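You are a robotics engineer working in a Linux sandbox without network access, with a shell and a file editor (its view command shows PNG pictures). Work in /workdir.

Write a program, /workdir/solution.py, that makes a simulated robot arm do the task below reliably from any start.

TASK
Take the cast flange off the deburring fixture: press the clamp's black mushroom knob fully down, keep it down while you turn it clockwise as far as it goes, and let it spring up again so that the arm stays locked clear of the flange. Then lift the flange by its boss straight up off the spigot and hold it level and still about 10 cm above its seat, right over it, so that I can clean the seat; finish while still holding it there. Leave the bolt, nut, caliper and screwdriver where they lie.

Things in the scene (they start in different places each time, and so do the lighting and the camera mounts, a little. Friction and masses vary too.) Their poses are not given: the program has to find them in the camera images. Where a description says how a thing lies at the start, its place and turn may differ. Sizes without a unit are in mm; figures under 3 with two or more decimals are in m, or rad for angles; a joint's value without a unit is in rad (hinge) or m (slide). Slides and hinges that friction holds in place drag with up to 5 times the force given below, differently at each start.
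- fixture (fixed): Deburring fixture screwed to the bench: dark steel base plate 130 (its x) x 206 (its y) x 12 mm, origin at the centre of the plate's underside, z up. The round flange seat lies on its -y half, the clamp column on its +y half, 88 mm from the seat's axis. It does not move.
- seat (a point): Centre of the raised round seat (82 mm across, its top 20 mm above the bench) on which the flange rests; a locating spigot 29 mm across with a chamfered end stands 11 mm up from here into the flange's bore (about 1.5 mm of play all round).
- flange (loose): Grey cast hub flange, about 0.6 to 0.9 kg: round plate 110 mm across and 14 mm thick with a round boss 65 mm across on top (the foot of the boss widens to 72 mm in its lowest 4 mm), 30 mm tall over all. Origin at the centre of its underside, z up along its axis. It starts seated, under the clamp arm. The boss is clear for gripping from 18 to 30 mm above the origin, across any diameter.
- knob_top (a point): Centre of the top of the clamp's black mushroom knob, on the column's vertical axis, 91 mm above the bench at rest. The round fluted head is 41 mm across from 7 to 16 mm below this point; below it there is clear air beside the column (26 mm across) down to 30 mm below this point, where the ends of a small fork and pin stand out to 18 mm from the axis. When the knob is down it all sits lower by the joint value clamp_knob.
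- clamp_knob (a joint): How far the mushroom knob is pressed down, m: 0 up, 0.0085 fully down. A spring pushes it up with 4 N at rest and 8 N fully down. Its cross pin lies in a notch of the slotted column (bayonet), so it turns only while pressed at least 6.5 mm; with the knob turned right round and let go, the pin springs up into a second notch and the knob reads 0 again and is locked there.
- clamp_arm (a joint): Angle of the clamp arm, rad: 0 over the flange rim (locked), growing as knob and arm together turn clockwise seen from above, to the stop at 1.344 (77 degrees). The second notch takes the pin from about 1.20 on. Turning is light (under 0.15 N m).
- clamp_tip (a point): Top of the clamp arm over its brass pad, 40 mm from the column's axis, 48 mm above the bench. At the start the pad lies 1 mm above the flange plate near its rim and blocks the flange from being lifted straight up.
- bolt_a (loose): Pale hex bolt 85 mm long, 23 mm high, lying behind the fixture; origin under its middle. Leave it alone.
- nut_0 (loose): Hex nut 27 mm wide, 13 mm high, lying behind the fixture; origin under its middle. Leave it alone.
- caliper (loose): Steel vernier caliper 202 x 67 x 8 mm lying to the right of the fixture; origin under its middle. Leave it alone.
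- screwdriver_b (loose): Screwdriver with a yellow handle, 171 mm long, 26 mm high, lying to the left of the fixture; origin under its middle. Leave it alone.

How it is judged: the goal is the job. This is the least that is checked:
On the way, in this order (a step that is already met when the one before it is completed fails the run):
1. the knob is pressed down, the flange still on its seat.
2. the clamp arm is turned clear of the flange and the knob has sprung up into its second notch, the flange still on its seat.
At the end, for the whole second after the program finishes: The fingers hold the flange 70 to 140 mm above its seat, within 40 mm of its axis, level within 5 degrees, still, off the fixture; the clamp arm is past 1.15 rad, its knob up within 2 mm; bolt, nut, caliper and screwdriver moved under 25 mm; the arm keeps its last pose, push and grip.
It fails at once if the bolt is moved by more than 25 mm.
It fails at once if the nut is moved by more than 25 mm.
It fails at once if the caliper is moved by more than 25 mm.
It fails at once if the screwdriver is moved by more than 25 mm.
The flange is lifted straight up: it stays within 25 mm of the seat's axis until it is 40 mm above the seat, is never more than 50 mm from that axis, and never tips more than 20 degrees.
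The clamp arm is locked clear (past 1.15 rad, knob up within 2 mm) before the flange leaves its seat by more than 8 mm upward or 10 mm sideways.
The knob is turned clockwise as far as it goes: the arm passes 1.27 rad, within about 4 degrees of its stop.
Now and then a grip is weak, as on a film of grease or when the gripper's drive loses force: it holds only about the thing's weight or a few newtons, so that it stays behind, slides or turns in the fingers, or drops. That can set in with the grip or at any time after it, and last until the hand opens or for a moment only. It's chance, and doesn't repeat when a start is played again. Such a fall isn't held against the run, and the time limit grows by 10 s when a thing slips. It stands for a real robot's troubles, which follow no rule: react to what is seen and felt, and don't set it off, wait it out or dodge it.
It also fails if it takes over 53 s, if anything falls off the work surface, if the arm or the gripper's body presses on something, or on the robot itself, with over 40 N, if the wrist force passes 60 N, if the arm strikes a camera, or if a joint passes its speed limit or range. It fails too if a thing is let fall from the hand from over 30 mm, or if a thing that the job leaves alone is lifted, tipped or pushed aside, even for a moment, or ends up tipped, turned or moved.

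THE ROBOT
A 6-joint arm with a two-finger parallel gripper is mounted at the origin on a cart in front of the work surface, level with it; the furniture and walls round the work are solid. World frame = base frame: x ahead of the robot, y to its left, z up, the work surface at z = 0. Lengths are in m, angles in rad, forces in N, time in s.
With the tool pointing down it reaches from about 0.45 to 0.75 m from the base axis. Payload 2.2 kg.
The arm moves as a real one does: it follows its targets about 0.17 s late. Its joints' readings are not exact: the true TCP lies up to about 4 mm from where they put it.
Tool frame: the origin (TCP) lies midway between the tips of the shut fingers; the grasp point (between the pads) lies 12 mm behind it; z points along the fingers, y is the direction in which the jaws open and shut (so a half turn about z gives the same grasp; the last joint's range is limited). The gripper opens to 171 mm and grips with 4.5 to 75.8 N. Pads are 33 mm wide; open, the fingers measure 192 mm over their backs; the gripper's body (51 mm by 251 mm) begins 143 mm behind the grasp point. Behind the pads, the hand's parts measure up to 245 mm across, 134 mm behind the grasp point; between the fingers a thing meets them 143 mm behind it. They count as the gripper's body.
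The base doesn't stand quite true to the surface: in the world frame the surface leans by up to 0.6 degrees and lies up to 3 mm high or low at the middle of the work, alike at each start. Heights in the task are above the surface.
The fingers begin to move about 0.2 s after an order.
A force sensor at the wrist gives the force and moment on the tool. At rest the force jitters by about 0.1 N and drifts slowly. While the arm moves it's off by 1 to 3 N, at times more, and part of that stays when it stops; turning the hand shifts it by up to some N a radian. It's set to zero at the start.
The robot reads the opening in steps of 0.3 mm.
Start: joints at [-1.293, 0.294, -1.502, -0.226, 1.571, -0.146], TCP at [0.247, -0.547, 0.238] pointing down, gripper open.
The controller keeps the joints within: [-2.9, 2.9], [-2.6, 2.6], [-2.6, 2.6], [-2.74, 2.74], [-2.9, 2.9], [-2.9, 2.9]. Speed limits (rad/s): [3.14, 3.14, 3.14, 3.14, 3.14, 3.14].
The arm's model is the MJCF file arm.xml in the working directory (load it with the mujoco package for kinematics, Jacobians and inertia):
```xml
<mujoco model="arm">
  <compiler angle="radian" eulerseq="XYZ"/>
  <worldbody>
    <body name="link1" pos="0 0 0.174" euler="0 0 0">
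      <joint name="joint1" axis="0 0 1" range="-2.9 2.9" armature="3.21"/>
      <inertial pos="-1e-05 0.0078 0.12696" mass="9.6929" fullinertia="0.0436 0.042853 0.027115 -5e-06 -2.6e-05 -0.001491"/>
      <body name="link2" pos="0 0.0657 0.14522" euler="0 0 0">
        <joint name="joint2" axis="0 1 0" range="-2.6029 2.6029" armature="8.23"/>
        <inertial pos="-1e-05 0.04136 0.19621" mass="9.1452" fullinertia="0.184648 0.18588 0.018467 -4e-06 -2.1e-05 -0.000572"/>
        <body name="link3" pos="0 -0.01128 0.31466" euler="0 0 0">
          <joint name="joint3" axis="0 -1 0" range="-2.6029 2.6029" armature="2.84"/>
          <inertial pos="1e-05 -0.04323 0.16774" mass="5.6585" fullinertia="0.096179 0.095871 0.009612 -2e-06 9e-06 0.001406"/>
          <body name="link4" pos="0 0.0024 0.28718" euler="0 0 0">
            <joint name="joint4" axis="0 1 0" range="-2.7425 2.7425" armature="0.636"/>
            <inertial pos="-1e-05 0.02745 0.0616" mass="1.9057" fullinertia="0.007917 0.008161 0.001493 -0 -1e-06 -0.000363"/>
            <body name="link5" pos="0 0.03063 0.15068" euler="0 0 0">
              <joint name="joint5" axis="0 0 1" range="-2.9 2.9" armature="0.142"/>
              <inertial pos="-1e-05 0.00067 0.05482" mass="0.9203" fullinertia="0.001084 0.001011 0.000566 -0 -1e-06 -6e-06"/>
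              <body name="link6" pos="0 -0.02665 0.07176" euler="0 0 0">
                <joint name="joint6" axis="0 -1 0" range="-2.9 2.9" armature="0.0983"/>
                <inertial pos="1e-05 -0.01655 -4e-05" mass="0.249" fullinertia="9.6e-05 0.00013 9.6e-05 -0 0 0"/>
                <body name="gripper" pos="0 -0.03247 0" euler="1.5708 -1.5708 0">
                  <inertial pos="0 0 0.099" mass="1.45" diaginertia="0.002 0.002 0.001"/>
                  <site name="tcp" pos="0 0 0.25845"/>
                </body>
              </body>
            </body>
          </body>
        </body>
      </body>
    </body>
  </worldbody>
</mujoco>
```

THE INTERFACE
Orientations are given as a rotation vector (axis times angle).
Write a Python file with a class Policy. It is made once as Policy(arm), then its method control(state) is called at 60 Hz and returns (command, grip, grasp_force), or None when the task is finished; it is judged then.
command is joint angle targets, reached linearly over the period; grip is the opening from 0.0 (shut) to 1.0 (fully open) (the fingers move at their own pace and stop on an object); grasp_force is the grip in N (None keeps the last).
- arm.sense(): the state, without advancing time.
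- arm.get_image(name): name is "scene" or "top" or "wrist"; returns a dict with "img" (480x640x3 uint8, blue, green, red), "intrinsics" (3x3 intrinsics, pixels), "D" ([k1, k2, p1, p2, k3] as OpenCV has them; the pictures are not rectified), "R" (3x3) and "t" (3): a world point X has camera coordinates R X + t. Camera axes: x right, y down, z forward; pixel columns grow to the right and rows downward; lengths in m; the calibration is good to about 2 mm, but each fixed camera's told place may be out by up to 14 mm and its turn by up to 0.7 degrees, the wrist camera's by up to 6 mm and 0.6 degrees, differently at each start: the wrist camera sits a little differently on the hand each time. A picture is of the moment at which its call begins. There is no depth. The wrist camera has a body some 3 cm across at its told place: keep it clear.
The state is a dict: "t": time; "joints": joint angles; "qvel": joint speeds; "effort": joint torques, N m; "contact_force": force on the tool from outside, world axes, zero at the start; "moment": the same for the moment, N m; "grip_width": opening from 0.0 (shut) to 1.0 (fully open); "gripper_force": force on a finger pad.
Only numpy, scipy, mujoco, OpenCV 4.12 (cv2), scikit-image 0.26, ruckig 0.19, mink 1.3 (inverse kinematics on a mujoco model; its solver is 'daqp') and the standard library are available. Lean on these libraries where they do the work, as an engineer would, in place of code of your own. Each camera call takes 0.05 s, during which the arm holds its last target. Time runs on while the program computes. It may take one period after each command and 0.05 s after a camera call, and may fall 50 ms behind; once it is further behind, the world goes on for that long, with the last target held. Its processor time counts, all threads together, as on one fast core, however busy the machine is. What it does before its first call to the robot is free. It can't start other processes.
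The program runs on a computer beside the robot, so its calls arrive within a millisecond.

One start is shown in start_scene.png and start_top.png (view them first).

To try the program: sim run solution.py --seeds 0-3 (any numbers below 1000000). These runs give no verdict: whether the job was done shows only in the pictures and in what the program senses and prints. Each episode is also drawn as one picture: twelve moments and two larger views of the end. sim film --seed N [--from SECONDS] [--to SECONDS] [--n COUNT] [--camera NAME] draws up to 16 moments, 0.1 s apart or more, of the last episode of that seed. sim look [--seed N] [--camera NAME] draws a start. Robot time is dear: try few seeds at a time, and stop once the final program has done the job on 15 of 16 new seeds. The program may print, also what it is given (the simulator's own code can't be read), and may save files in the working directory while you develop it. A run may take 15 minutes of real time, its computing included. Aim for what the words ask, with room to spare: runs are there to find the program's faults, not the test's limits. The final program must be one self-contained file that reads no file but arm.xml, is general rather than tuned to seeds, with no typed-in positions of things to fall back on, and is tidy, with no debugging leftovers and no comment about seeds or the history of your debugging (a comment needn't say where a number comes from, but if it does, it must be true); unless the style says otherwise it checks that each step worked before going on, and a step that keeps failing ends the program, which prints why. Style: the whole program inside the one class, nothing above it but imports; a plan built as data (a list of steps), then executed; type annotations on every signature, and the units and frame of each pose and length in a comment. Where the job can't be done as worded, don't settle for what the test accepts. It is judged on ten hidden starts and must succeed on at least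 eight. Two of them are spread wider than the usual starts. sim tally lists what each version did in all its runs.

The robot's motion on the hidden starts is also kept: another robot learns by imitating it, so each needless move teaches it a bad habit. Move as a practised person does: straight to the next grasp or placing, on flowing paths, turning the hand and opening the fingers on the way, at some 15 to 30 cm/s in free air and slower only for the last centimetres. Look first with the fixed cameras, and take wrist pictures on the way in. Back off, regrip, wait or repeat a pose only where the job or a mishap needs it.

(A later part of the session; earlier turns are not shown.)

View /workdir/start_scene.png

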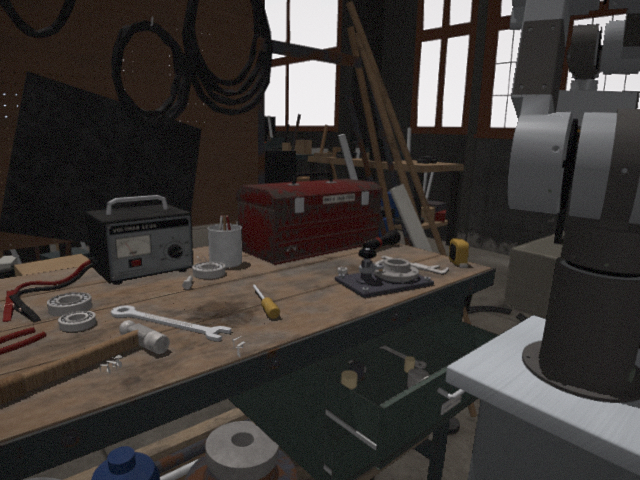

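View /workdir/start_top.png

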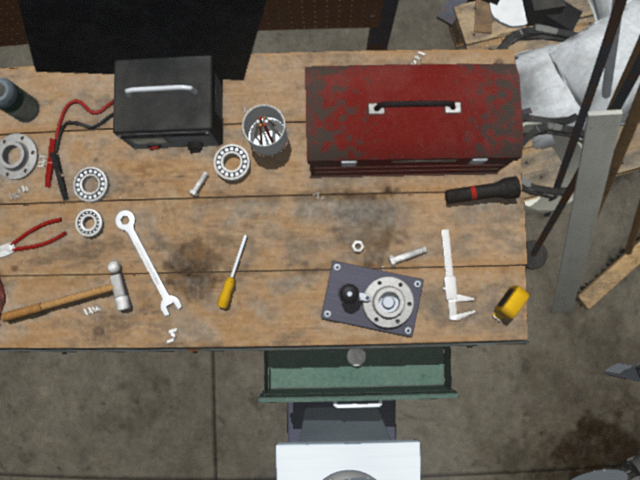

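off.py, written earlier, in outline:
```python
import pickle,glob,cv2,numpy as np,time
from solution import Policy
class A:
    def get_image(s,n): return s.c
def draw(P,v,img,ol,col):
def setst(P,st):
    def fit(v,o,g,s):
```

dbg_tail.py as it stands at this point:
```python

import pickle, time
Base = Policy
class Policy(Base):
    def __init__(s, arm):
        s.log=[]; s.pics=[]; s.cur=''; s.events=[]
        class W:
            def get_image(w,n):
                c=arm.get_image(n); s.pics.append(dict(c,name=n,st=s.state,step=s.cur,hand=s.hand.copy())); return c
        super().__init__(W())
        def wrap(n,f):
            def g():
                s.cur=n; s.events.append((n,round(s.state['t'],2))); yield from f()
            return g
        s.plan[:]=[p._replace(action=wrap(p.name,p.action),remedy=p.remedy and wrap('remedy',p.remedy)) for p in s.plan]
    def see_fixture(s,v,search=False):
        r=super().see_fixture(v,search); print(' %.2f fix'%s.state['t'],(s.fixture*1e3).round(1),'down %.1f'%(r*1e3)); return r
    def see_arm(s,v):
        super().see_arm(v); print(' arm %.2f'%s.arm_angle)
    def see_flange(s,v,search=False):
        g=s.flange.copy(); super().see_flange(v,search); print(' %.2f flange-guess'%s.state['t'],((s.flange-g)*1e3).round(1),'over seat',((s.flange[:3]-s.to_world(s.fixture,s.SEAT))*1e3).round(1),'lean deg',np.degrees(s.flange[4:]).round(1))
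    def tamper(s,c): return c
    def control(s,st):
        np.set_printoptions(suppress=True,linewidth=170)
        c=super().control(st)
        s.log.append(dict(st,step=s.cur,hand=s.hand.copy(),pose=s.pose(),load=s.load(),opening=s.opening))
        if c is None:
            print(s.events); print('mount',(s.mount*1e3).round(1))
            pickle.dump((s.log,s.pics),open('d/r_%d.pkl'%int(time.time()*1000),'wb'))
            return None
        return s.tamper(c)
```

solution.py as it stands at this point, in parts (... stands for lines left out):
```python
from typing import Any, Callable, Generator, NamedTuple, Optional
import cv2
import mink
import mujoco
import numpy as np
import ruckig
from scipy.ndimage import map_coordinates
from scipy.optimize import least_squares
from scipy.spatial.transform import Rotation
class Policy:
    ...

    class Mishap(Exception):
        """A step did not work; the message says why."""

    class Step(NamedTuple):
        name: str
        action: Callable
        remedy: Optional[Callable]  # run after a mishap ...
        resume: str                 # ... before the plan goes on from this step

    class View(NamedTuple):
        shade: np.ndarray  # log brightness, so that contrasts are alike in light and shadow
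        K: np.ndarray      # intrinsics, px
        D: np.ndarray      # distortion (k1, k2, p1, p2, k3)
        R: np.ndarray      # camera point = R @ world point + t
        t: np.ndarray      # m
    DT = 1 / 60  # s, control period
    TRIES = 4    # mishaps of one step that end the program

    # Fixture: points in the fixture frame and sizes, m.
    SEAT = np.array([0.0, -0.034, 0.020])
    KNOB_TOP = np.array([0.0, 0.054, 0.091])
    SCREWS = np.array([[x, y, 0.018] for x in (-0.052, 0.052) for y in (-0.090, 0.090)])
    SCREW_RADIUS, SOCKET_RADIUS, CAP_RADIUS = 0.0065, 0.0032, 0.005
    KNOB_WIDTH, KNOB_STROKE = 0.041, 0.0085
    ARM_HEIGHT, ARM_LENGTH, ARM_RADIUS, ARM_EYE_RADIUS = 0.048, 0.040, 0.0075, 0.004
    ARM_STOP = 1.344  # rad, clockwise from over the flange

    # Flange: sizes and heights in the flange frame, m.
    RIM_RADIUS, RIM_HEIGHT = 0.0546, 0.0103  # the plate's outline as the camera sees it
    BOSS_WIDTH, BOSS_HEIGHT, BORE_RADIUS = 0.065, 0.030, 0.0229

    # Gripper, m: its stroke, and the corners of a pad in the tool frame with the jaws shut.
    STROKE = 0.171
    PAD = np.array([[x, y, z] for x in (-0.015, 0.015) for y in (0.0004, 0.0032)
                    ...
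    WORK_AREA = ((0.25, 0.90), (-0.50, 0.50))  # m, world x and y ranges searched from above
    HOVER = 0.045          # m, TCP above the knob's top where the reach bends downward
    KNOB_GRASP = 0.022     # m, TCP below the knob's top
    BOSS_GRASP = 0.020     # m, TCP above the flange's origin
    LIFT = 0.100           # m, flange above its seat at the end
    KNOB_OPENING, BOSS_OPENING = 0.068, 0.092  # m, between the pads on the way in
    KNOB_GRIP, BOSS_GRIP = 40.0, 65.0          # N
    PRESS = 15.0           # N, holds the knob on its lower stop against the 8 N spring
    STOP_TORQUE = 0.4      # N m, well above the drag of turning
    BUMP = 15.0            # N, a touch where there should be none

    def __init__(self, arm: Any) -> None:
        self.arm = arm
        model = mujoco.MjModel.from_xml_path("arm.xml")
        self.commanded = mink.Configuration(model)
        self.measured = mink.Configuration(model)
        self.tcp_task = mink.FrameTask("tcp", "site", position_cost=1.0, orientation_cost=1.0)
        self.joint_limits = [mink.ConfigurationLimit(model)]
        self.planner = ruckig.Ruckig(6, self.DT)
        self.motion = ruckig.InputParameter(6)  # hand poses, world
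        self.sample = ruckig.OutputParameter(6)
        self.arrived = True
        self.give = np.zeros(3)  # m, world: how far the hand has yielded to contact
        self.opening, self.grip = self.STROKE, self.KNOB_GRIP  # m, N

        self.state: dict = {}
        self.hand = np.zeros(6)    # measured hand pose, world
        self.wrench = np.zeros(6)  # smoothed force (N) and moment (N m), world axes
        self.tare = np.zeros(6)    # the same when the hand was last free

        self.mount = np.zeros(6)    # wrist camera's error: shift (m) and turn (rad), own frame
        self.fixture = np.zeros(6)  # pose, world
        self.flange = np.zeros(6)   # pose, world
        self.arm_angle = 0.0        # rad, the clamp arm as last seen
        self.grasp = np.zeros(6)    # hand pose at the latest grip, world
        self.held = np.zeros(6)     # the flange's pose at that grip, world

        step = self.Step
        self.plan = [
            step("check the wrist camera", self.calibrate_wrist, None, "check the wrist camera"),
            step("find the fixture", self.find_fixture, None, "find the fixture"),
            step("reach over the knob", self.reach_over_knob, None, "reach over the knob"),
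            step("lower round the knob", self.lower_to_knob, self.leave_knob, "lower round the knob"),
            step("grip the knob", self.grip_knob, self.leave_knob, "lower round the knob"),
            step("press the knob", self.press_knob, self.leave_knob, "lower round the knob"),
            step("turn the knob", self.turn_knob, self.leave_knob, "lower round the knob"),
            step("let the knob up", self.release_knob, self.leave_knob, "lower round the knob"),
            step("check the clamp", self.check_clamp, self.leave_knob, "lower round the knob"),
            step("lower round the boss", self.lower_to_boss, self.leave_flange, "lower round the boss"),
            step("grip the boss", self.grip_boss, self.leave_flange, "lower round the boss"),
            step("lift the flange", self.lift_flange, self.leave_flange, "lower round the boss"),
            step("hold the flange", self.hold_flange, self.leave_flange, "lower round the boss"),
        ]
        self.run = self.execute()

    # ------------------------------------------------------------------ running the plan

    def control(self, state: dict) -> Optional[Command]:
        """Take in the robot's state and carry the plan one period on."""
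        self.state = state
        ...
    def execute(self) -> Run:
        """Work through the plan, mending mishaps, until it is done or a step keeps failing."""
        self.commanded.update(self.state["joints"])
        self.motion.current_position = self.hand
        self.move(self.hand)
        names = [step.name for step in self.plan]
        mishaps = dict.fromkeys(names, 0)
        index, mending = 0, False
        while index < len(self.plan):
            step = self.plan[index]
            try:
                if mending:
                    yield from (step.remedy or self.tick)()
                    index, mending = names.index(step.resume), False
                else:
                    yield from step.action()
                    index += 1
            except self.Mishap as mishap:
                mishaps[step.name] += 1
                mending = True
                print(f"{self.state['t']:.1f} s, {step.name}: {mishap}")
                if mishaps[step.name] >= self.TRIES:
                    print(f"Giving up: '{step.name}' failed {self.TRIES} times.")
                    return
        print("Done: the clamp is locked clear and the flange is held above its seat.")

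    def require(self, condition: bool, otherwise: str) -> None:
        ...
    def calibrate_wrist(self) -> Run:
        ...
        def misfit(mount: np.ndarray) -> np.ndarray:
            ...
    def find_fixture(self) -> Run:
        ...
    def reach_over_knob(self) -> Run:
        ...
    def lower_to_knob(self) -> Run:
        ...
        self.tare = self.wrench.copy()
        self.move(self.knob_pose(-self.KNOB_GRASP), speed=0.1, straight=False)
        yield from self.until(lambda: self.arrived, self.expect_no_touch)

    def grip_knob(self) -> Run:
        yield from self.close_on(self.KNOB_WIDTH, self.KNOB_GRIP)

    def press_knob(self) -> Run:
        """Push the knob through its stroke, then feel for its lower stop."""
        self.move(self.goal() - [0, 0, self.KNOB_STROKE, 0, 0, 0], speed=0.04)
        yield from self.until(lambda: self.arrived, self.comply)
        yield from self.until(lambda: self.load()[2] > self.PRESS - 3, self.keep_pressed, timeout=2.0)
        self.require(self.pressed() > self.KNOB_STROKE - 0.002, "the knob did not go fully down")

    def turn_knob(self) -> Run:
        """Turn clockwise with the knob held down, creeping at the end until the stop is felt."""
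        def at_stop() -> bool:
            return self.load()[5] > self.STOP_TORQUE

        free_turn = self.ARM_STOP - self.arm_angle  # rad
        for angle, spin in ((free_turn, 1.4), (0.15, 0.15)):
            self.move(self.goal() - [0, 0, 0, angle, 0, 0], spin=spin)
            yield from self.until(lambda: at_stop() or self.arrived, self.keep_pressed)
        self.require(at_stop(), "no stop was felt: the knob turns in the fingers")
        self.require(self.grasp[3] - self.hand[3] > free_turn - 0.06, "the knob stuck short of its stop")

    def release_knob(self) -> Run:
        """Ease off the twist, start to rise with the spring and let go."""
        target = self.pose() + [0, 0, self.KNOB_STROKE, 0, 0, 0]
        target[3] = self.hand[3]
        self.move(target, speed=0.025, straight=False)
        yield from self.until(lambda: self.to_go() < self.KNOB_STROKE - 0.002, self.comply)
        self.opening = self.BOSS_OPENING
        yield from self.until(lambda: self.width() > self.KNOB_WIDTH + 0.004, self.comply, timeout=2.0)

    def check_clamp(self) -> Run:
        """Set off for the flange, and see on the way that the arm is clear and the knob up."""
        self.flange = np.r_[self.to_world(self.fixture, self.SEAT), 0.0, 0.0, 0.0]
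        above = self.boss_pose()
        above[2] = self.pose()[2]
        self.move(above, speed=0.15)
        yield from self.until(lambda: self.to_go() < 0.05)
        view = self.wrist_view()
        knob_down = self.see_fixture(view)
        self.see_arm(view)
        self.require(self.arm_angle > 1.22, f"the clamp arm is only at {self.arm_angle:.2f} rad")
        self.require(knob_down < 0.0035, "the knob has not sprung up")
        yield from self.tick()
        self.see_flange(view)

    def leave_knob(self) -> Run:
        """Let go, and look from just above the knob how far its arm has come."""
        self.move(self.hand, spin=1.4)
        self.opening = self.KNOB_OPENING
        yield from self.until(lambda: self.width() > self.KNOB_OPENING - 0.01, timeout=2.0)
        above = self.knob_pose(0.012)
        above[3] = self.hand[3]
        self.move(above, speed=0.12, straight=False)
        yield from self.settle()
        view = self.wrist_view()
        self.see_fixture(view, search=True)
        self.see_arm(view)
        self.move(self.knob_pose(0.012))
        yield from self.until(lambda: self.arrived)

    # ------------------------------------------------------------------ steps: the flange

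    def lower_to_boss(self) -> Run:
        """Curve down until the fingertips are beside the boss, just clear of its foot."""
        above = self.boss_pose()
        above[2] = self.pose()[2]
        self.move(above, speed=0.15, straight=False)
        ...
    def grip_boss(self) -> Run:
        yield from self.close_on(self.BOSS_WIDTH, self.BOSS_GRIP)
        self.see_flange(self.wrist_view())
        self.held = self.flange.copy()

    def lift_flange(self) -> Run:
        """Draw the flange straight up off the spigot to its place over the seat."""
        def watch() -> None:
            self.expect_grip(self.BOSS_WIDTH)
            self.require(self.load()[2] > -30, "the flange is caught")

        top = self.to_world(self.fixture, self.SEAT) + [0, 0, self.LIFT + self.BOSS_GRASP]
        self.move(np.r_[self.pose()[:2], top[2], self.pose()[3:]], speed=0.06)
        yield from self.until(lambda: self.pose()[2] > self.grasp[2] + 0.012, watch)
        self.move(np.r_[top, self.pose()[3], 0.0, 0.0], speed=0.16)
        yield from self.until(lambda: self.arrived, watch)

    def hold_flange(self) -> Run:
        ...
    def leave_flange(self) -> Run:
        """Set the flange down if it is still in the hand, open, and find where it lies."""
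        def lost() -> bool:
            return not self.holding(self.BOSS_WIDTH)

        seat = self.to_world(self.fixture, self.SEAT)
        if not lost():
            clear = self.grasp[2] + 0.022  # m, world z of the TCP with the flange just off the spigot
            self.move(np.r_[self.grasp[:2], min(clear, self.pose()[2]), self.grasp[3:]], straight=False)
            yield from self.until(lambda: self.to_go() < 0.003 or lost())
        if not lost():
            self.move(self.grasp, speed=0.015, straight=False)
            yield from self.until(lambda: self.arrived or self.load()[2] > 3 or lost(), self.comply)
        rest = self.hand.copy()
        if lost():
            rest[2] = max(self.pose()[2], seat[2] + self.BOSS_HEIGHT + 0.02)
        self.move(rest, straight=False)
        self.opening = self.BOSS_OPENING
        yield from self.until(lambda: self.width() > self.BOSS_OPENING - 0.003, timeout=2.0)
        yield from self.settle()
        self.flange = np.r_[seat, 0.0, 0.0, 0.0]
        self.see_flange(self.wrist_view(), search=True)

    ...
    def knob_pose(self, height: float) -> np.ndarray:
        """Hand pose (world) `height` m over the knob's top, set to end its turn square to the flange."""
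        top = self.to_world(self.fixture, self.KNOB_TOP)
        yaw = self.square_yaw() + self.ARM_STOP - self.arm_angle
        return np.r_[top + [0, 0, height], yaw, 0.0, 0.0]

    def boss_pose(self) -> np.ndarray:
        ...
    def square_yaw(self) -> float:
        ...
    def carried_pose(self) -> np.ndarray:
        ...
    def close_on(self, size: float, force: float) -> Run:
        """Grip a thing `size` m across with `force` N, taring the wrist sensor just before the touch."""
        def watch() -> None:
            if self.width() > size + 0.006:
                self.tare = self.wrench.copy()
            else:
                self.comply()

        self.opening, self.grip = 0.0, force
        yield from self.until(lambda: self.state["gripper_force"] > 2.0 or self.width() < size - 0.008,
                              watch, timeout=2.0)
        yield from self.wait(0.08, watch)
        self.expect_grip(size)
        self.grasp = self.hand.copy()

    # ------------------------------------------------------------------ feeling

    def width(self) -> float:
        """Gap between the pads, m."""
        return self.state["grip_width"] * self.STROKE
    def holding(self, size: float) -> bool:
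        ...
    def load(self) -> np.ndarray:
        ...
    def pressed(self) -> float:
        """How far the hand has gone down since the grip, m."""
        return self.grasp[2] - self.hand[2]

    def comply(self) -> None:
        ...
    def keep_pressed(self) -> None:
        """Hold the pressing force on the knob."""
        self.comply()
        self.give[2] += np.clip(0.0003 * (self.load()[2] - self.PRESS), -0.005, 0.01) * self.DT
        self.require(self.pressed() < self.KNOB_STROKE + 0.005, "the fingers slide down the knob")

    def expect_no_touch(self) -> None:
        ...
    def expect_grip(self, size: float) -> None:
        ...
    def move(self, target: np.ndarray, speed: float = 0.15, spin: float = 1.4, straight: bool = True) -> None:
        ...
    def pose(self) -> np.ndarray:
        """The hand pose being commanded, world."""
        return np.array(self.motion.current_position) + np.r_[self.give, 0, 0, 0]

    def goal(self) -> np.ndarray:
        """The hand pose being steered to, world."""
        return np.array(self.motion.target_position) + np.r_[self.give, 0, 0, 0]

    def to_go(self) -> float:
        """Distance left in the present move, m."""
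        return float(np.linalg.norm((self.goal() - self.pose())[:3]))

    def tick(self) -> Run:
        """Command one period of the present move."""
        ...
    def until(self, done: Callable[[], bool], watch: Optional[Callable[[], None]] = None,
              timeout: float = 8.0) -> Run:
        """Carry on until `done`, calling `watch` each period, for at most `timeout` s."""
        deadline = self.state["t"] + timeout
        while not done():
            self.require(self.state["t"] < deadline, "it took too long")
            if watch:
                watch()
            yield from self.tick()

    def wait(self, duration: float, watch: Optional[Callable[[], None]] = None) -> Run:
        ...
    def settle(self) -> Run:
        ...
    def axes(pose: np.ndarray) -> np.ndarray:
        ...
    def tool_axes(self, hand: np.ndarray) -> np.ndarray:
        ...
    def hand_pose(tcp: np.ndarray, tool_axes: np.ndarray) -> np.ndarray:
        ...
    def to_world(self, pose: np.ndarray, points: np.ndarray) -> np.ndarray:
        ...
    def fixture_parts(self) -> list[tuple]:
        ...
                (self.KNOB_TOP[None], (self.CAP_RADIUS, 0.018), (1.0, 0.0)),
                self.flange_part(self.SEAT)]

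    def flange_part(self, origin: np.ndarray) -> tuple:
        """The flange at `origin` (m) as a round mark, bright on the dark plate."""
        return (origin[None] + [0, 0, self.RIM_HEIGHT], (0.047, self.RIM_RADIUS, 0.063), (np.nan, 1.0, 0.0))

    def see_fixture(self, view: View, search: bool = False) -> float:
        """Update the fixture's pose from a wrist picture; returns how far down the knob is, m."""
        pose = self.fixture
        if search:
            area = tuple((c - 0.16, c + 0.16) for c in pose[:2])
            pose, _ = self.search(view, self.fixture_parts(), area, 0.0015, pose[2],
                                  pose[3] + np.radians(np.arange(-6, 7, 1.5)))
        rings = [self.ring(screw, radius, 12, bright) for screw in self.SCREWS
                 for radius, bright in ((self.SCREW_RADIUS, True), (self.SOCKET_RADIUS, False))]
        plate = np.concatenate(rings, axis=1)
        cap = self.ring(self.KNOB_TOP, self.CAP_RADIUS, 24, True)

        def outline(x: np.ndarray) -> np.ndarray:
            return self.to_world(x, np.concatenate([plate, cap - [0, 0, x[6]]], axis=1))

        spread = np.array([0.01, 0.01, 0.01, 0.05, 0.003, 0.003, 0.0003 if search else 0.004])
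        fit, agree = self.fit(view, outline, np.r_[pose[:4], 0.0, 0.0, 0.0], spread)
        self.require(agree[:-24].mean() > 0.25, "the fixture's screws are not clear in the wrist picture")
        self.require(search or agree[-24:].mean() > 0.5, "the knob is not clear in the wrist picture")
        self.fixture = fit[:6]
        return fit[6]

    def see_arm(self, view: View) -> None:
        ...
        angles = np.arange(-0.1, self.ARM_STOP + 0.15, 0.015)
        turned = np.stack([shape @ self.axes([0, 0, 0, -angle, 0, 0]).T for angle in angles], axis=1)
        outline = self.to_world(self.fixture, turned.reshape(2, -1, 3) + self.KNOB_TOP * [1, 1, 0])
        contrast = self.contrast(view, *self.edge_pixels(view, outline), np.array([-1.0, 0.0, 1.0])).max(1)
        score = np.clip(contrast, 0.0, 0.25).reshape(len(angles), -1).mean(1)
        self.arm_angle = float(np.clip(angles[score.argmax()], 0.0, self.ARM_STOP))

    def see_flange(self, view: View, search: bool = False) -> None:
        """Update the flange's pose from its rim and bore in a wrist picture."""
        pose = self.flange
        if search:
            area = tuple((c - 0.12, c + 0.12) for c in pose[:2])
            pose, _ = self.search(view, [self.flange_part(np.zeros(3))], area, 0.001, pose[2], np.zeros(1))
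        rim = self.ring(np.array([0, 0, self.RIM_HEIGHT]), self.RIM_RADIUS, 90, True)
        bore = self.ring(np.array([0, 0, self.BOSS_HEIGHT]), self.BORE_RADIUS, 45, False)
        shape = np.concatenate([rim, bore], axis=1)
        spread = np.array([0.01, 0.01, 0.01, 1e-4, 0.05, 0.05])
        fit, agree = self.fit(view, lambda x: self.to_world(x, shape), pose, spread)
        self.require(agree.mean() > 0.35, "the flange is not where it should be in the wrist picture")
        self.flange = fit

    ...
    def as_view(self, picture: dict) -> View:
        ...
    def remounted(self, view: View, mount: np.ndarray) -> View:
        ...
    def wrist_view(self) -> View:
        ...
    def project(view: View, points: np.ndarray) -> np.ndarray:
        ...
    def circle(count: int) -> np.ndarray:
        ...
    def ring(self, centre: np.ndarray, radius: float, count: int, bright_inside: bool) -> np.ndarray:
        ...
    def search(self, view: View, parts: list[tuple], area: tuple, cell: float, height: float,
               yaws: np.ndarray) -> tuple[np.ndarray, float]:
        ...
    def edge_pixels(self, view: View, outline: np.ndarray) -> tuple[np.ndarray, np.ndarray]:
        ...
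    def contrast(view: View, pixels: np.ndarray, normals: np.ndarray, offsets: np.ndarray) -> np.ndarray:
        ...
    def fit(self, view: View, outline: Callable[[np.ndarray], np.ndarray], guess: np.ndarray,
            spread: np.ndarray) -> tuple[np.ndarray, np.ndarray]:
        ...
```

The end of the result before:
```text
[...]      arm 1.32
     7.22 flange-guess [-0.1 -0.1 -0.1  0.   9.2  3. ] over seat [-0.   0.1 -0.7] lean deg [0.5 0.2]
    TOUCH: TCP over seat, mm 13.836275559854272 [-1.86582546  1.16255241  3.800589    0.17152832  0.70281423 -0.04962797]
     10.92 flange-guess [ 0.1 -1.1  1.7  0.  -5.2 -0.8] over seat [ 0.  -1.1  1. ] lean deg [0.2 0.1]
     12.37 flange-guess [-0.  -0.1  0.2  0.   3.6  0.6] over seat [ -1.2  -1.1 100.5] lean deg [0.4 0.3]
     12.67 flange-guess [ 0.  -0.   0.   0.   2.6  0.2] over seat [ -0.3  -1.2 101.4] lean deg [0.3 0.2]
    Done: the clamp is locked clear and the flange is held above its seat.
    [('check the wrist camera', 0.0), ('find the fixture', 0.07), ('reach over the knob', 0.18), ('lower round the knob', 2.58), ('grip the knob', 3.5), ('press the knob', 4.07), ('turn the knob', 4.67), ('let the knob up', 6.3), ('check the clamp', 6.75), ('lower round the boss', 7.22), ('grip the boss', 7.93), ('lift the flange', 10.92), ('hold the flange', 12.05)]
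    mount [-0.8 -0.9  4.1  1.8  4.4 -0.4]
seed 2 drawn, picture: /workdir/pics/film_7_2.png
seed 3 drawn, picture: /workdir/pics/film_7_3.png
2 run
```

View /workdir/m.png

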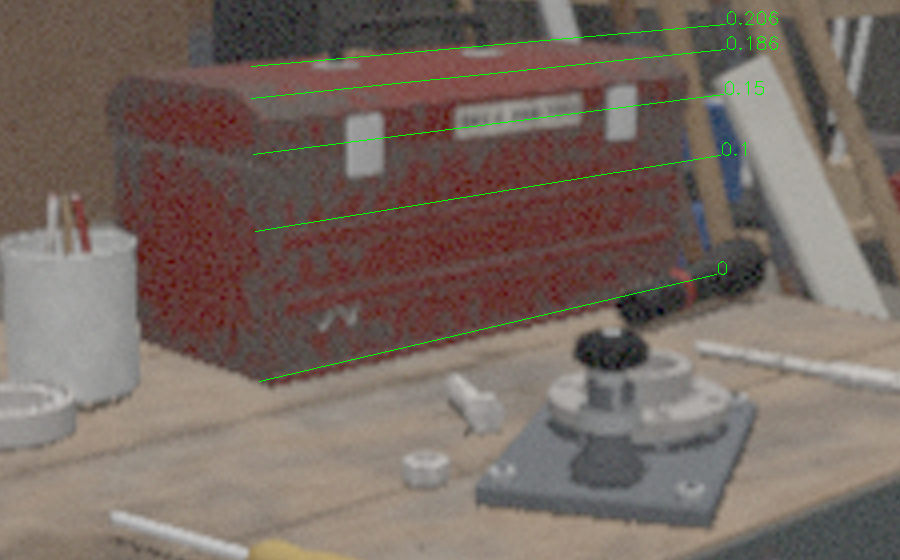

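```bash
cd /workdir; for s in $(seq 100 139); do sim look --seed $s --camera top; done | awk '{print $2}' > tl.txt; cat > t7.py <<'E'
from off import *
c=pickle.load(open(sorted(glob.glob('d/p0_*'))[0],'rb'))['top']
a=A();P=Policy(a);o=[];R=[]
for f in open('tl.txt').read().split():
    im=cv2.imread(f);v=P.as_view(dict(c,img=im))
    p,s=P.search(v,P.fixture_parts(),P.WORK_AREA,.002,0,np.radians(np.arange(-180,180,3)))
    R.append([p[0]*1e3,p[1]*1e3,np.degrees(p[3]),s*100,P.to_world(p,P.KNOB_TOP)[0]*1e3,P.to_world(p,P.SEAT)[0]*1e3])
    for u in P.project(v,P.to_world(p,np.r_[P.SCREWS,[P.KNOB_TOP,P.SEAT]])): cv2.circle(im,tuple(u.round().astype(int).tolist()),2,(0,0,255),-1)
    o.append(im[150:350,250:480])
R=np.array(R);print(R.min(0),R.max(0))
cv2.imwrite('m.png',np.vstack([np.hstack(o[i:i+8]) for i in range(0,40,8)]))
E
python t7.py
```

View /workdir/m.png

```text
[428.  -54.  -33.   55.1 428.8 409.5] [578.  186.   33.   71.9 590.5 596.5]
```

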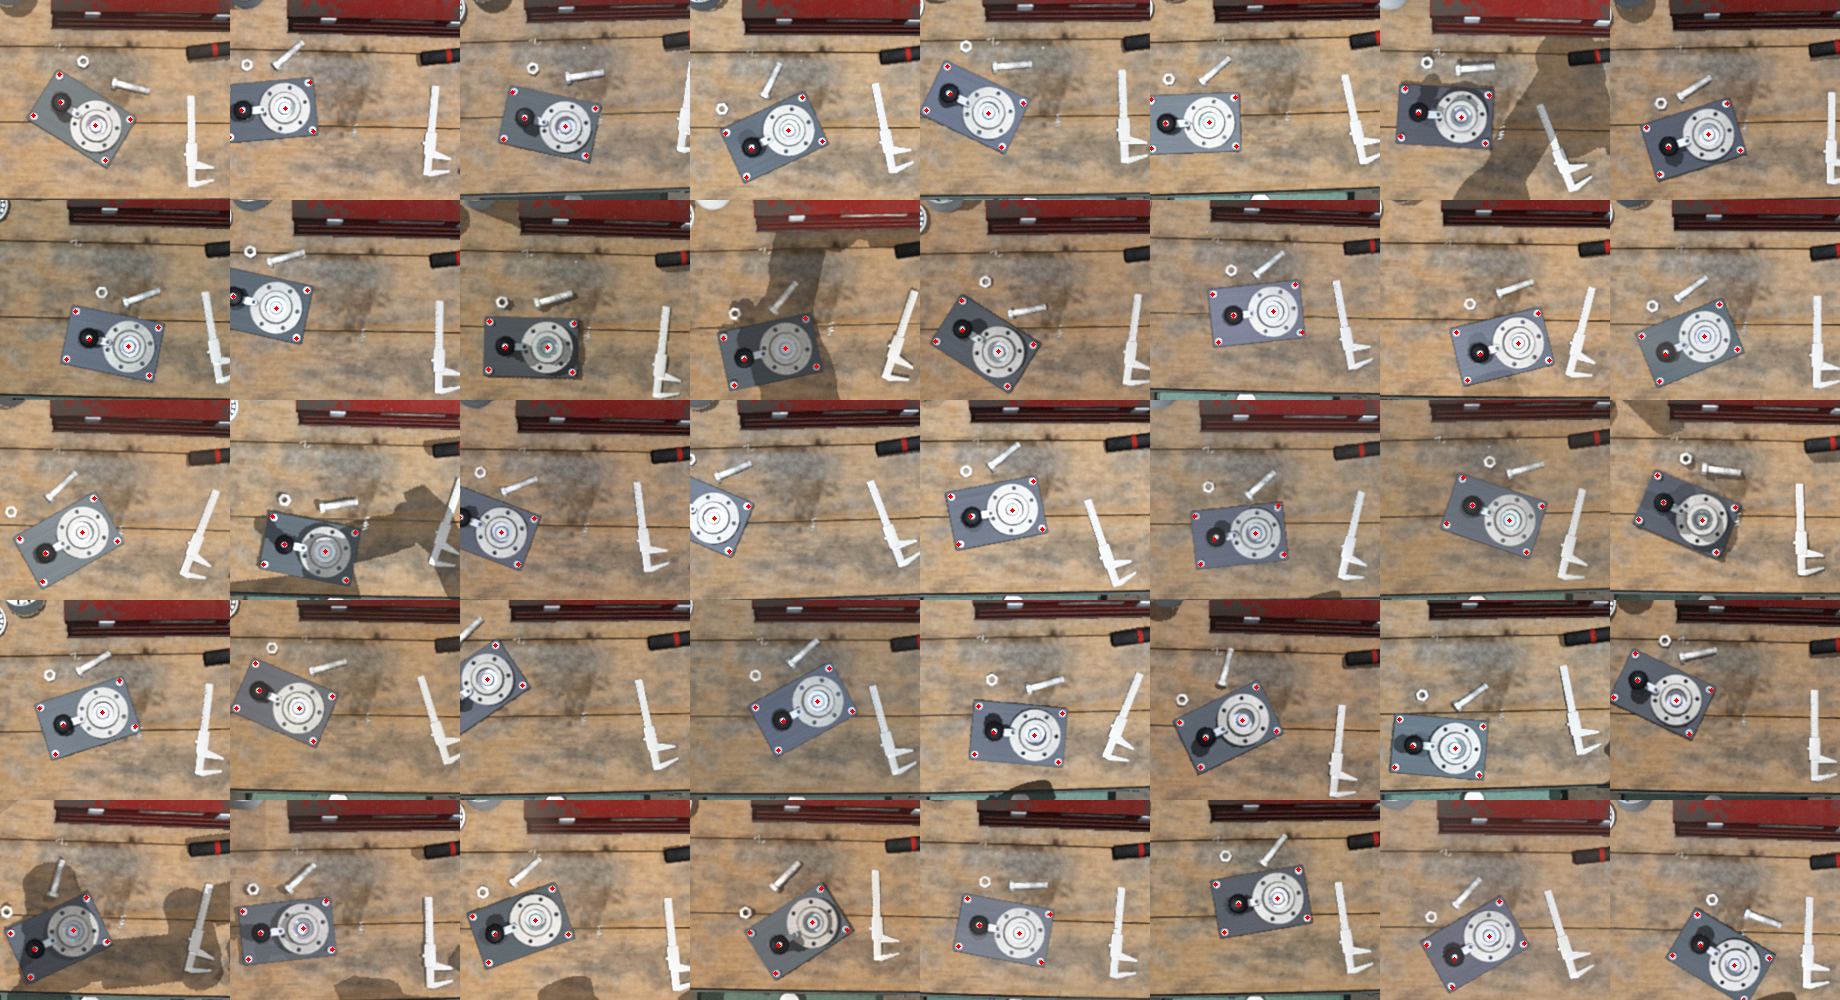

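```bash
cd /workdir; cat > fault_tail.py <<'E'
Dbg=Policy
class Policy(Dbg):
    """test only: FAULTS = [(step, delay, kind, duration)]"""
    def control(s,st):
        if not hasattr(s,'faults'): s.faults=list(FAULTS); s.on=None
        if s.on and (s.opening>0.01 or st['t']>s.on[1]): s.on=None
        if not s.on and s.faults and s.cur==s.faults[0][0] and st['t']>=s.events[-1][1]+s.faults[0][1]:
            f=s.faults.pop(0); s.on=(f[2],st['t']+f[3],st['grip_width']); s.fake=st['t']+f[3]+.5; s.kind=f[2]; print('INJECT',st['t'],f)
        if getattr(s,'fake',0)>st['t'] and s.opening<.01 and s.kind!='drive' and st['grip_width']>.2: st=dict(st,gripper_force=s.grip if st['gripper_force']>1 or s.kind=='drop' else 0)
        if s.opening>.01: s.fake=0
        return super().control(st)
    def tamper(s,c):
        if not s.on: return c
        return (c[0],s.on[2]+.022,4.5) if s.on[0]=='drop' else (c[0],c[1],4.5)
E
t(){ (cat solution.py dbg_tail.py; echo "FAULTS=$2"; cat fault_tail.py) > dbg.py; sim run dbg.py --seeds $1; }
t 111 "[('turn the knob',0.3,'grease',99),('lift the flange',0.5,'drop',0.15)]"
t 117 "[('grip the knob',0.0,'grease',99),('lift the flange',0.3,'drive',99)]"
t 132 "[('turn the knob',0.4,'drop',0.3),('lift the flange',0.85,'drop',0.15)]"
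```

```text
seed 111: stopped at 10.50 s: the force at the wrist passed 60 N (10.5 s)
  peaks (forces smoothed over 0.04 s; joint_speed as a share of its limit): {'wrist_N': 60.22, 'joint_speed': 0.45}
  printed:
     2.43 fix [485.1  49.   -2.6 183.6   2.5   0.1] down 0.1
     3.23 fix [483.1  49.9  -4.1 183.7   3.1   1.1] down 0.7
    INJECT 5.2 ('turn the knob', 0.3, 'grease', 99)
    6.5 s, turn the knob: the fingers slide down the knob
     7.65 fix [482.7  50.   -4.8 184.6   0.5   3.9] down 5.5
     arm 0.17
     9.08 fix [482.9  49.8  -4.  183.8   3.6   2.8] down 5.3
    10.4 s, press the knob: the knob did not go fully down
seed 111 drawn, picture: /workdir/pics/film_8_111.png
1 run
seed 117: ran (19.57 s)
  peaks (forces smoothed over 0.04 s; joint_speed as a share of its limit): {'wrist_N': 24.32, 'joint_speed': 0.45}
  printed:
     2.48 fix [ 472.2   40.    -2.3 -174.     1.9   15.9] down 0.1
     3.20 fix [ 470.7   41.    -4.  -174.3    3.4    0.9] down 0.5
    INJECT 3.7333 ('grip the knob', 0.0, 'grease', 99)
    6.6 s, press the knob: it took too long
     7.75 fix [ 470.6   40.8   -3.9 -174.7    3.3    1.6] down 0.1
     arm 0.00
     8.12 fix [ 470.5   40.9   -3.8 -173.8    2.5    1.1] down 0.8
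     12.25 fix [ 470.4   40.8   -3.8 -174.4    4.1    3.5] down 0.5
     arm 1.34
     12.32 flange-guess [-0.2 -0.4  0.1  0.  -1.5  9.7] over seat [-0.1 -0.2  0.3] lean deg [-0.1  0.6]
     13.57 flange-guess [ 0.4 -0.9  1.2 -0.   1.  -4.3] over seat [ 0.3 -1.1  1.4] lean deg [-0.   0.3]
    INJECT 13.8833 ('lift the flange', 0.3, 'drive', 99)
    13.9 s, lift the flange: the grip is weak
     15.65 flange-guess [ 3.2 -1.6  1.6 -0.   1.2  7.6] over seat [ 3.2 -1.6  1.6] lean deg [0.1 0.4]
     16.48 flange-guess [ 0.  -0.  -0.  -0.  -1.9 -0.6] over seat [ 3.2 -1.6  1.6] lean deg [-0.   0.4]
     17.92 flange-guess [ 0.1  0.1 -0.1 -0.   7.9 -3.6] over seat [-1.2  0.2 98.4] lean deg [0.5 0.4]
     18.22 flange-guess [ 0.1  0.1 -0.1 -0.   5.9 -4.7] over seat [-0.3  0.2 99.4] lean deg [0.3 0.2]
    Done: the clamp is locked clear and the flange is held above its seat.
    [('check the wrist camera', 0.0), ('find the fixture', 0.07), ('reach over the knob', 0.13), ('lower round the knob', 2.8), ('grip the knob', 3.72), ('press the knob', 4.27), ('remedy', 6.63), ('lower round the knob', 7.97), ('grip the knob', 8.57), ('press the knob', 9.13), ('turn the knob', 9.72), ('let the knob up', 11.4), ('check the clamp', 11.85), ('lower round the boss', 12.32), ('grip the boss', 13.02), ('lift the flange', 13.57), ('remedy', 13.9), ('lower round the boss', 15.65), ('grip the boss', 15.93), ('lift the flange', 16.48), ('hold the flange', 17.6)]
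    mount [ 0.1  2.6 -2.8 -2.  -2.8 -2.5]
seed 117 drawn, picture: /workdir/pics/film_9_117.png
1 run
seed 132: stopped at 10.08 s: the force at the wrist passed 60 N (10.08 s)
  peaks (forces smoothed over 0.04 s; joint_speed as a share of its limit): {'wrist_N': 61.23, 'joint_speed': 0.48}
  printed:
     2.47 fix [492.7  56.4  -3.2 454.8   0.6  -1.6] down -0.1
     3.23 fix [490.5  57.1  -4.9 452.7   2.1   4.9] down -0.3
    INJECT 5.3167 ('turn the knob', 0.4, 'drop', 0.3)
    6.5 s, turn the knob: the fingers slide down the knob
     7.58 fix [489.7  56.8  -4.6 455.9   0.4   8.3] down 5.6
     arm 0.64
     8.68 fix [490.2  56.9  -4.  454.2   2.2   1.3] down 7.1
    10.1 s, press the knob: the knob did not go fully down
seed 132 drawn, picture: /workdir/pics/film_10_132.png
1 run
```

```bash
cd /workdir; python - <<'E'
s=open('solution.py').read()
def rep(a,b,n=1):
    global s
    assert s.count(a)==n,(a,s.count(a))
    s=s.replace(a,b)
def between(a,b,new):
    global s
    i=s.index(a);j=s.index(b,i);s=s[:i]+new+s[j:]
rep("""    KNOB_WIDTH, KNOB_STROKE = 0.041, 0.0085
""","""    KNOB_WIDTH, KNOB_STROKE = 0.041, 0.0085
    SLOT_DEPTH = 0.0065  # the knob stays this far down between its notches
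""")
rep("PRESS = 15.0","PRESS = 16.0")
rep("""        self.grasp = np.zeros(6) ""","""        self.knob_down = 0.0        # m, the knob as last seen
        self.grasp = np.zeros(6) """)
between("        step = self.Step","        self.run = self.execute()",'''        step = self.Step
        knob, boss = "lower round the knob", "lower round the boss"
        self.plan = [
            step("check the wrist camera", self.calibrate_wrist),
            step("find the fixture", self.find_fixture),
            step("reach over the knob", self.reach_over_knob),
            step(knob, self.lower_to_knob, self.back_off_knob),
            step("grip the knob", self.grip_knob, self.loosen_knob, knob),
            step("press the knob", self.press_knob, self.loosen_knob, knob),
            step("turn the knob", self.turn_knob, self.loosen_knob, knob),
            step("let the knob up", self.release_knob, self.loosen_knob, knob),
            step("check the clamp", self.check_clamp, self.loosen_knob, knob),
            step(boss, self.lower_to_boss, self.leave_flange),
            step("grip the boss", self.grip_boss, self.leave_flange, boss),
            step("lift the flange", self.lift_flange, self.leave_flange, boss),
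            step("hold the flange", self.hold_flange, self.leave_flange, boss),
        ]
''')
rep("""        remedy: Optional[Callable]  # run after a mishap ...
        resume: str                 # ... before the plan goes on from this step
""","""        remedy: Optional[Callable] = None  # run after a mishap
        resume: Optional[str] = None       # the step to go on from then, if not this one
""")
rep("names.index(step.resume)","names.index(step.resume or step.name)")
rep("""                    yield from (step.remedy or self.tick)()""","""                    yield from (step.remedy or self.settle)()""")
between("    def press_knob","    def turn_knob",'''    def press_knob(self) -> Run:
        """Push the knob through what is left of its stroke, then feel for its lower stop."""
        self.move(self.goal() - [0, 0, self.KNOB_STROKE - self.knob_down, 0, 0, 0], speed=0.035)
        yield from self.until(lambda: self.arrived, self.comply)
        yield from self.until(lambda: self.load()[2] > self.PRESS - 3, self.keep_pressed,
                              timeout=1.5, otherwise="the knob's lower stop was not felt")
        self.require(self.pressed() > self.KNOB_STROKE - 0.002, "the knob did not go fully down")

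''')
rep('''        free_turn = self.ARM_STOP - self.arm_angle  # rad
''','''        def watch() -> None:
            self.keep_pressed()
            self.require(self.load()[2] > 5.0, "the fingers no longer hold the knob down")

        free_turn = self.ARM_STOP - self.arm_angle  # rad
''')
rep("at_stop() or self.arrived, self.keep_pressed)","at_stop() or self.arrived, watch)")
rep('''        self.opening = self.BOSS_OPENING
        yield from self.until(lambda: self.width() > self.KNOB_WIDTH + 0.004, self.comply, timeout=2.0)
''','''        yield from self.open_past(self.KNOB_WIDTH + 0.004)
''')
rep('''        self.opening = self.BOSS_OPENING
        yield from self.until(lambda: self.width() > self.BOSS_OPENING - 0.003, timeout=2.0)
''','''        yield from self.open_past(self.BOSS_OPENING - 0.003)
''')
between("        knob_down = self.see_fixture(view)","    # ------------------------------------------------------------------ steps: the flange",'''        self.see_fixture(view)
        self.see_arm(view)
        self.require(self.arm_angle > 1.22, f"the clamp arm is only at {self.arm_angle:.2f} rad")
        self.require(self.knob_down == 0, "the knob has not sprung up")
        self.flange = np.r_[self.to_world(self.fixture, self.SEAT), 0.0, 0.0, 0.0]

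    def back_off_knob(self) -> Run:
        """Rise clear of the knob and find it afresh."""
        self.move(np.r_[self.hand[:2], self.knob_pose(self.HOVER)[2], self.pose()[3:]], straight=False)
        yield from self.settle()
        self.see_fixture(self.wrist_view(), search=True)
        self.move(self.knob_pose(self.HOVER))
        yield from self.until(lambda: self.to_go() < 0.005)

    def loosen_knob(self) -> Run:
        """Let go of the knob and, with the fingers open beside it, see how far its arm has come."""
        rest = self.knob_pose(-self.KNOB_GRASP)
        rest[3] = self.stopping_pose()[3]
        self.move(np.r_[self.hand[:3], rest[3:]], straight=False)
        yield from self.open_past(self.KNOB_WIDTH + 0.01)
        self.move(rest, straight=False)
        yield from self.open_past(self.BOSS_OPENING - 0.003)
        yield from self.settle()
        view = self.wrist_view()
        self.see_fixture(view)
        self.see_arm(view)

''')
rep("""        top = self.to_world(self.fixture, self.KNOB_TOP)
""","""        top = self.to_world(self.fixture, self.KNOB_TOP - [0, 0, self.knob_down])
""")
rep('''        self.grasp = self.hand.copy()
''','''        self.grasp = self.hand.copy()

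    def open_past(self, gap: float) -> Run:
        """Open the fingers wide enough for the boss, going on once the pads are `gap` m apart."""
        self.opening = self.BOSS_OPENING
        yield from self.until(lambda: self.width() > gap, timeout=2.0, otherwise="the fingers do not open")
''')
rep('''watch, timeout=2.0)
        yield from self.wait(0.08''','''watch, timeout=2.0, otherwise="the fingers do not close")
        yield from self.wait(0.08''')
rep('''        """How far the hand has gone down since the grip, m."""
        return self.grasp[2] - self.hand[2]''','''        """How far down the knob is if it has not slid in the fingers, m."""
        return self.knob_down + self.grasp[2] - self.hand[2]''')
rep('''        self.require(self.pressed() < self.KNOB_STROKE + 0.005, "the fingers slide down the knob")''','''        self.expect_grip(self.KNOB_WIDTH)
        self.require(self.pressed() < self.KNOB_STROKE + 0.003, "the fingers slide down the knob")''')
rep('''    def to_go(self)''','''    def stopping_pose(self) -> np.ndarray:
        """The hand pose (world) at which the commanded motion could come to rest."""
        velocity = np.array(self.motion.current_velocity)
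        braking = np.array(self.motion.max_acceleration)
        return self.pose() + velocity * (np.abs(velocity) / braking + braking / self.motion.max_jerk) / 2

    def to_go(self)''')
rep("timeout: float = 8.0) -> Run:",'timeout: float = 8.0, otherwise: str = "the arm does not get there") -> Run:')
rep('deadline, "it took too long")','deadline, otherwise)')
rep('''search: bool = False) -> float:
        """Update the fixture's pose from a wrist picture; returns how far down the knob is, m."""''','''search: bool = False) -> None:
        """Update the fixture's pose from a wrist picture and, unless it must `search`, the knob's height."""''')
rep("0.0003 if search else 0.004])","0.0003 if search else 0.006])")
rep("np.r_[pose[:4], 0.0, 0.0, 0.0], spread)","np.r_[pose[:4], 0.0, 0.0, self.knob_down], spread)")
rep("        return fit[6]\n","        self.knob_down = self.SLOT_DEPTH if fit[6] > self.SLOT_DEPTH / 2 else 0.0\n")
rep("""        yield from self.close_on(self.BOSS_WIDTH, self.BOSS_GRIP)
""","""        \"\"\"Grip the boss and note how the flange sits in the hand.\"\"\"
        yield from self.close_on(self.BOSS_WIDTH, self.BOSS_GRIP)
""")
rep("""        if lost():
            rest[2] = max(self.pose()[2], seat""","""        if lost():
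            rest[2] = max(self.stopping_pose()[2], seat""")
open('solution.py','w').write(s)
d=open('dbg_tail.py').read()
d=d.replace("""        r=super().see_fixture(v,search); print(' %.2f fix'%s.state['t'],(s.fixture*1e3).round(1),'down %.1f'%(r*1e3)); return r""","""        super().see_fixture(v,search); print(' %.2f fix'%s.state['t'],(s.fixture*1e3).round(1),'down %.1f'%(s.lf[0][6]*1e3),'agree %.2f %.2f'%(s.lf[1][:-24].mean(),s.lf[1][-24:].mean()))
    def fit(s,*a):
        s.lf=super().fit(*a); return s.lf""").replace("np.degrees(s.flange[4:]).round(1))","np.degrees(s.flange[4:]).round(1),'agree %.2f'%s.lf[1].mean())")
open('dbg_tail.py','w').write(d)
E
cat > f.sh <<'E'
(cat solution.py dbg_tail.py; echo "FAULTS=$2"; cat fault_tail.py) > dbg.py; sim run dbg.py --seeds $1
E
sh f.sh 111 "[('turn the knob',0.45,'grease',99),('lift the flange',0.5,'drop',0.15)]"
sh f.sh 132 "[('turn the knob',0.7,'drop',0.2),('lift the flange',0.9,'drop',0.15)]"
```

```text
seed 111: stopped at 8.01 s: the force at the wrist passed 60 N (8.01 s)
  peaks (forces smoothed over 0.04 s; joint_speed as a share of its limit): {'wrist_N': 62.17, 'joint_speed': 0.45}
  printed:
     2.43 fix [485.1  49.   -2.6 183.6   2.5   0.1] down 0.1 agree 0.52 1.00
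     3.23 fix [483.1  49.9  -4.1 183.7   3.1   1.1] down 0.8 agree 0.61 1.00
    INJECT 5.3833 ('turn the knob', 0.45, 'grease', 99)
    5.5 s, turn the knob: the fingers no longer hold the knob down
     6.22 fix [482.6  49.3  -4.3 180.9   8.9   8.6] down 4.0 agree 0.35 1.00
     arm 0.53
     6.22 fix [482.2  49.2  -5.1 179.8  10.2  16.5] down 2.2 agree 0.33 1.00
    8.0 s, press the knob: the knob did not go fully down
seed 111 drawn, picture: /workdir/pics/film_11_111.png
1 run
seed 132: ran (15.1 s)
  peaks (forces smoothed over 0.04 s; joint_speed as a share of its limit): {'wrist_N': 22.45, 'joint_speed': 0.48}
  printed:
     2.47 fix [492.7  56.4  -3.2 454.8   0.6  -1.6] down -0.1 agree 0.38 0.62
     3.23 fix [490.5  57.1  -4.9 452.8   1.9   5.8] down -0.6 agree 0.54 1.00
    INJECT 5.6333 ('turn the knob', 0.7, 'drop', 0.2)
    5.7 s, turn the knob: the fingers no longer hold the knob down
     6.43 fix [489.9  56.9  -3.8 454.8   1.    1.7] down 7.4 agree 0.36 1.00
     arm 0.76
     6.43 fix [489.7  56.8  -4.4 453.8  -0.4   2.7] down 7.1 agree 0.34 1.00
     10.58 fix [490.9  55.   -3.7 452.9   1.    1. ] down -2.2 agree 0.40 0.67
     arm 1.34
     11.87 flange-guess [-0.1  0.8  0.8 -0.   3.5 -1.2] over seat [-0.1  0.8  0.8] lean deg [ 0.2 -0.1] agree 0.77
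    INJECT 12.7833 ('lift the flange', 0.9, 'drop', 0.15)
    12.9 s, lift the flange: the fingers are 57 mm apart, not on the part
    13.4 s, lift the flange: the flange is not where it should be in the wrist picture
    13.6 s, lift the flange: the flange is not where it should be in the wrist picture
    13.8 s, lift the flange: the flange is not where it should be in the wrist picture
    Giving up: 'lift the flange' failed 4 times.
    [('check the wrist camera', 0.0), ('find the fixture', 0.07), ('reach over the knob', 0.13), ('lower round the knob', 2.82), ('grip the knob', 3.73), ('press the knob', 4.3), ('turn the knob', 4.93), ('remedy', 5.7), ('lower round the knob', 6.43), ('grip the knob', 7.15), ('press the knob', 7.9), ('turn the knob', 8.67), ('let the knob up', 9.75), ('check the clamp', 10.2), ('lower round the boss', 10.58), ('grip the boss', 11.32), ('lift the flange', 11.87), ('remedy', 12.92), ('remedy', 13.43), ('remedy', 13.62)]
    mount [-3.  -0.6  3.7  2.4  5.1 -1.9]
seed 132 drawn, picture: /workdir/pics/film_12_132.png
1 run
```

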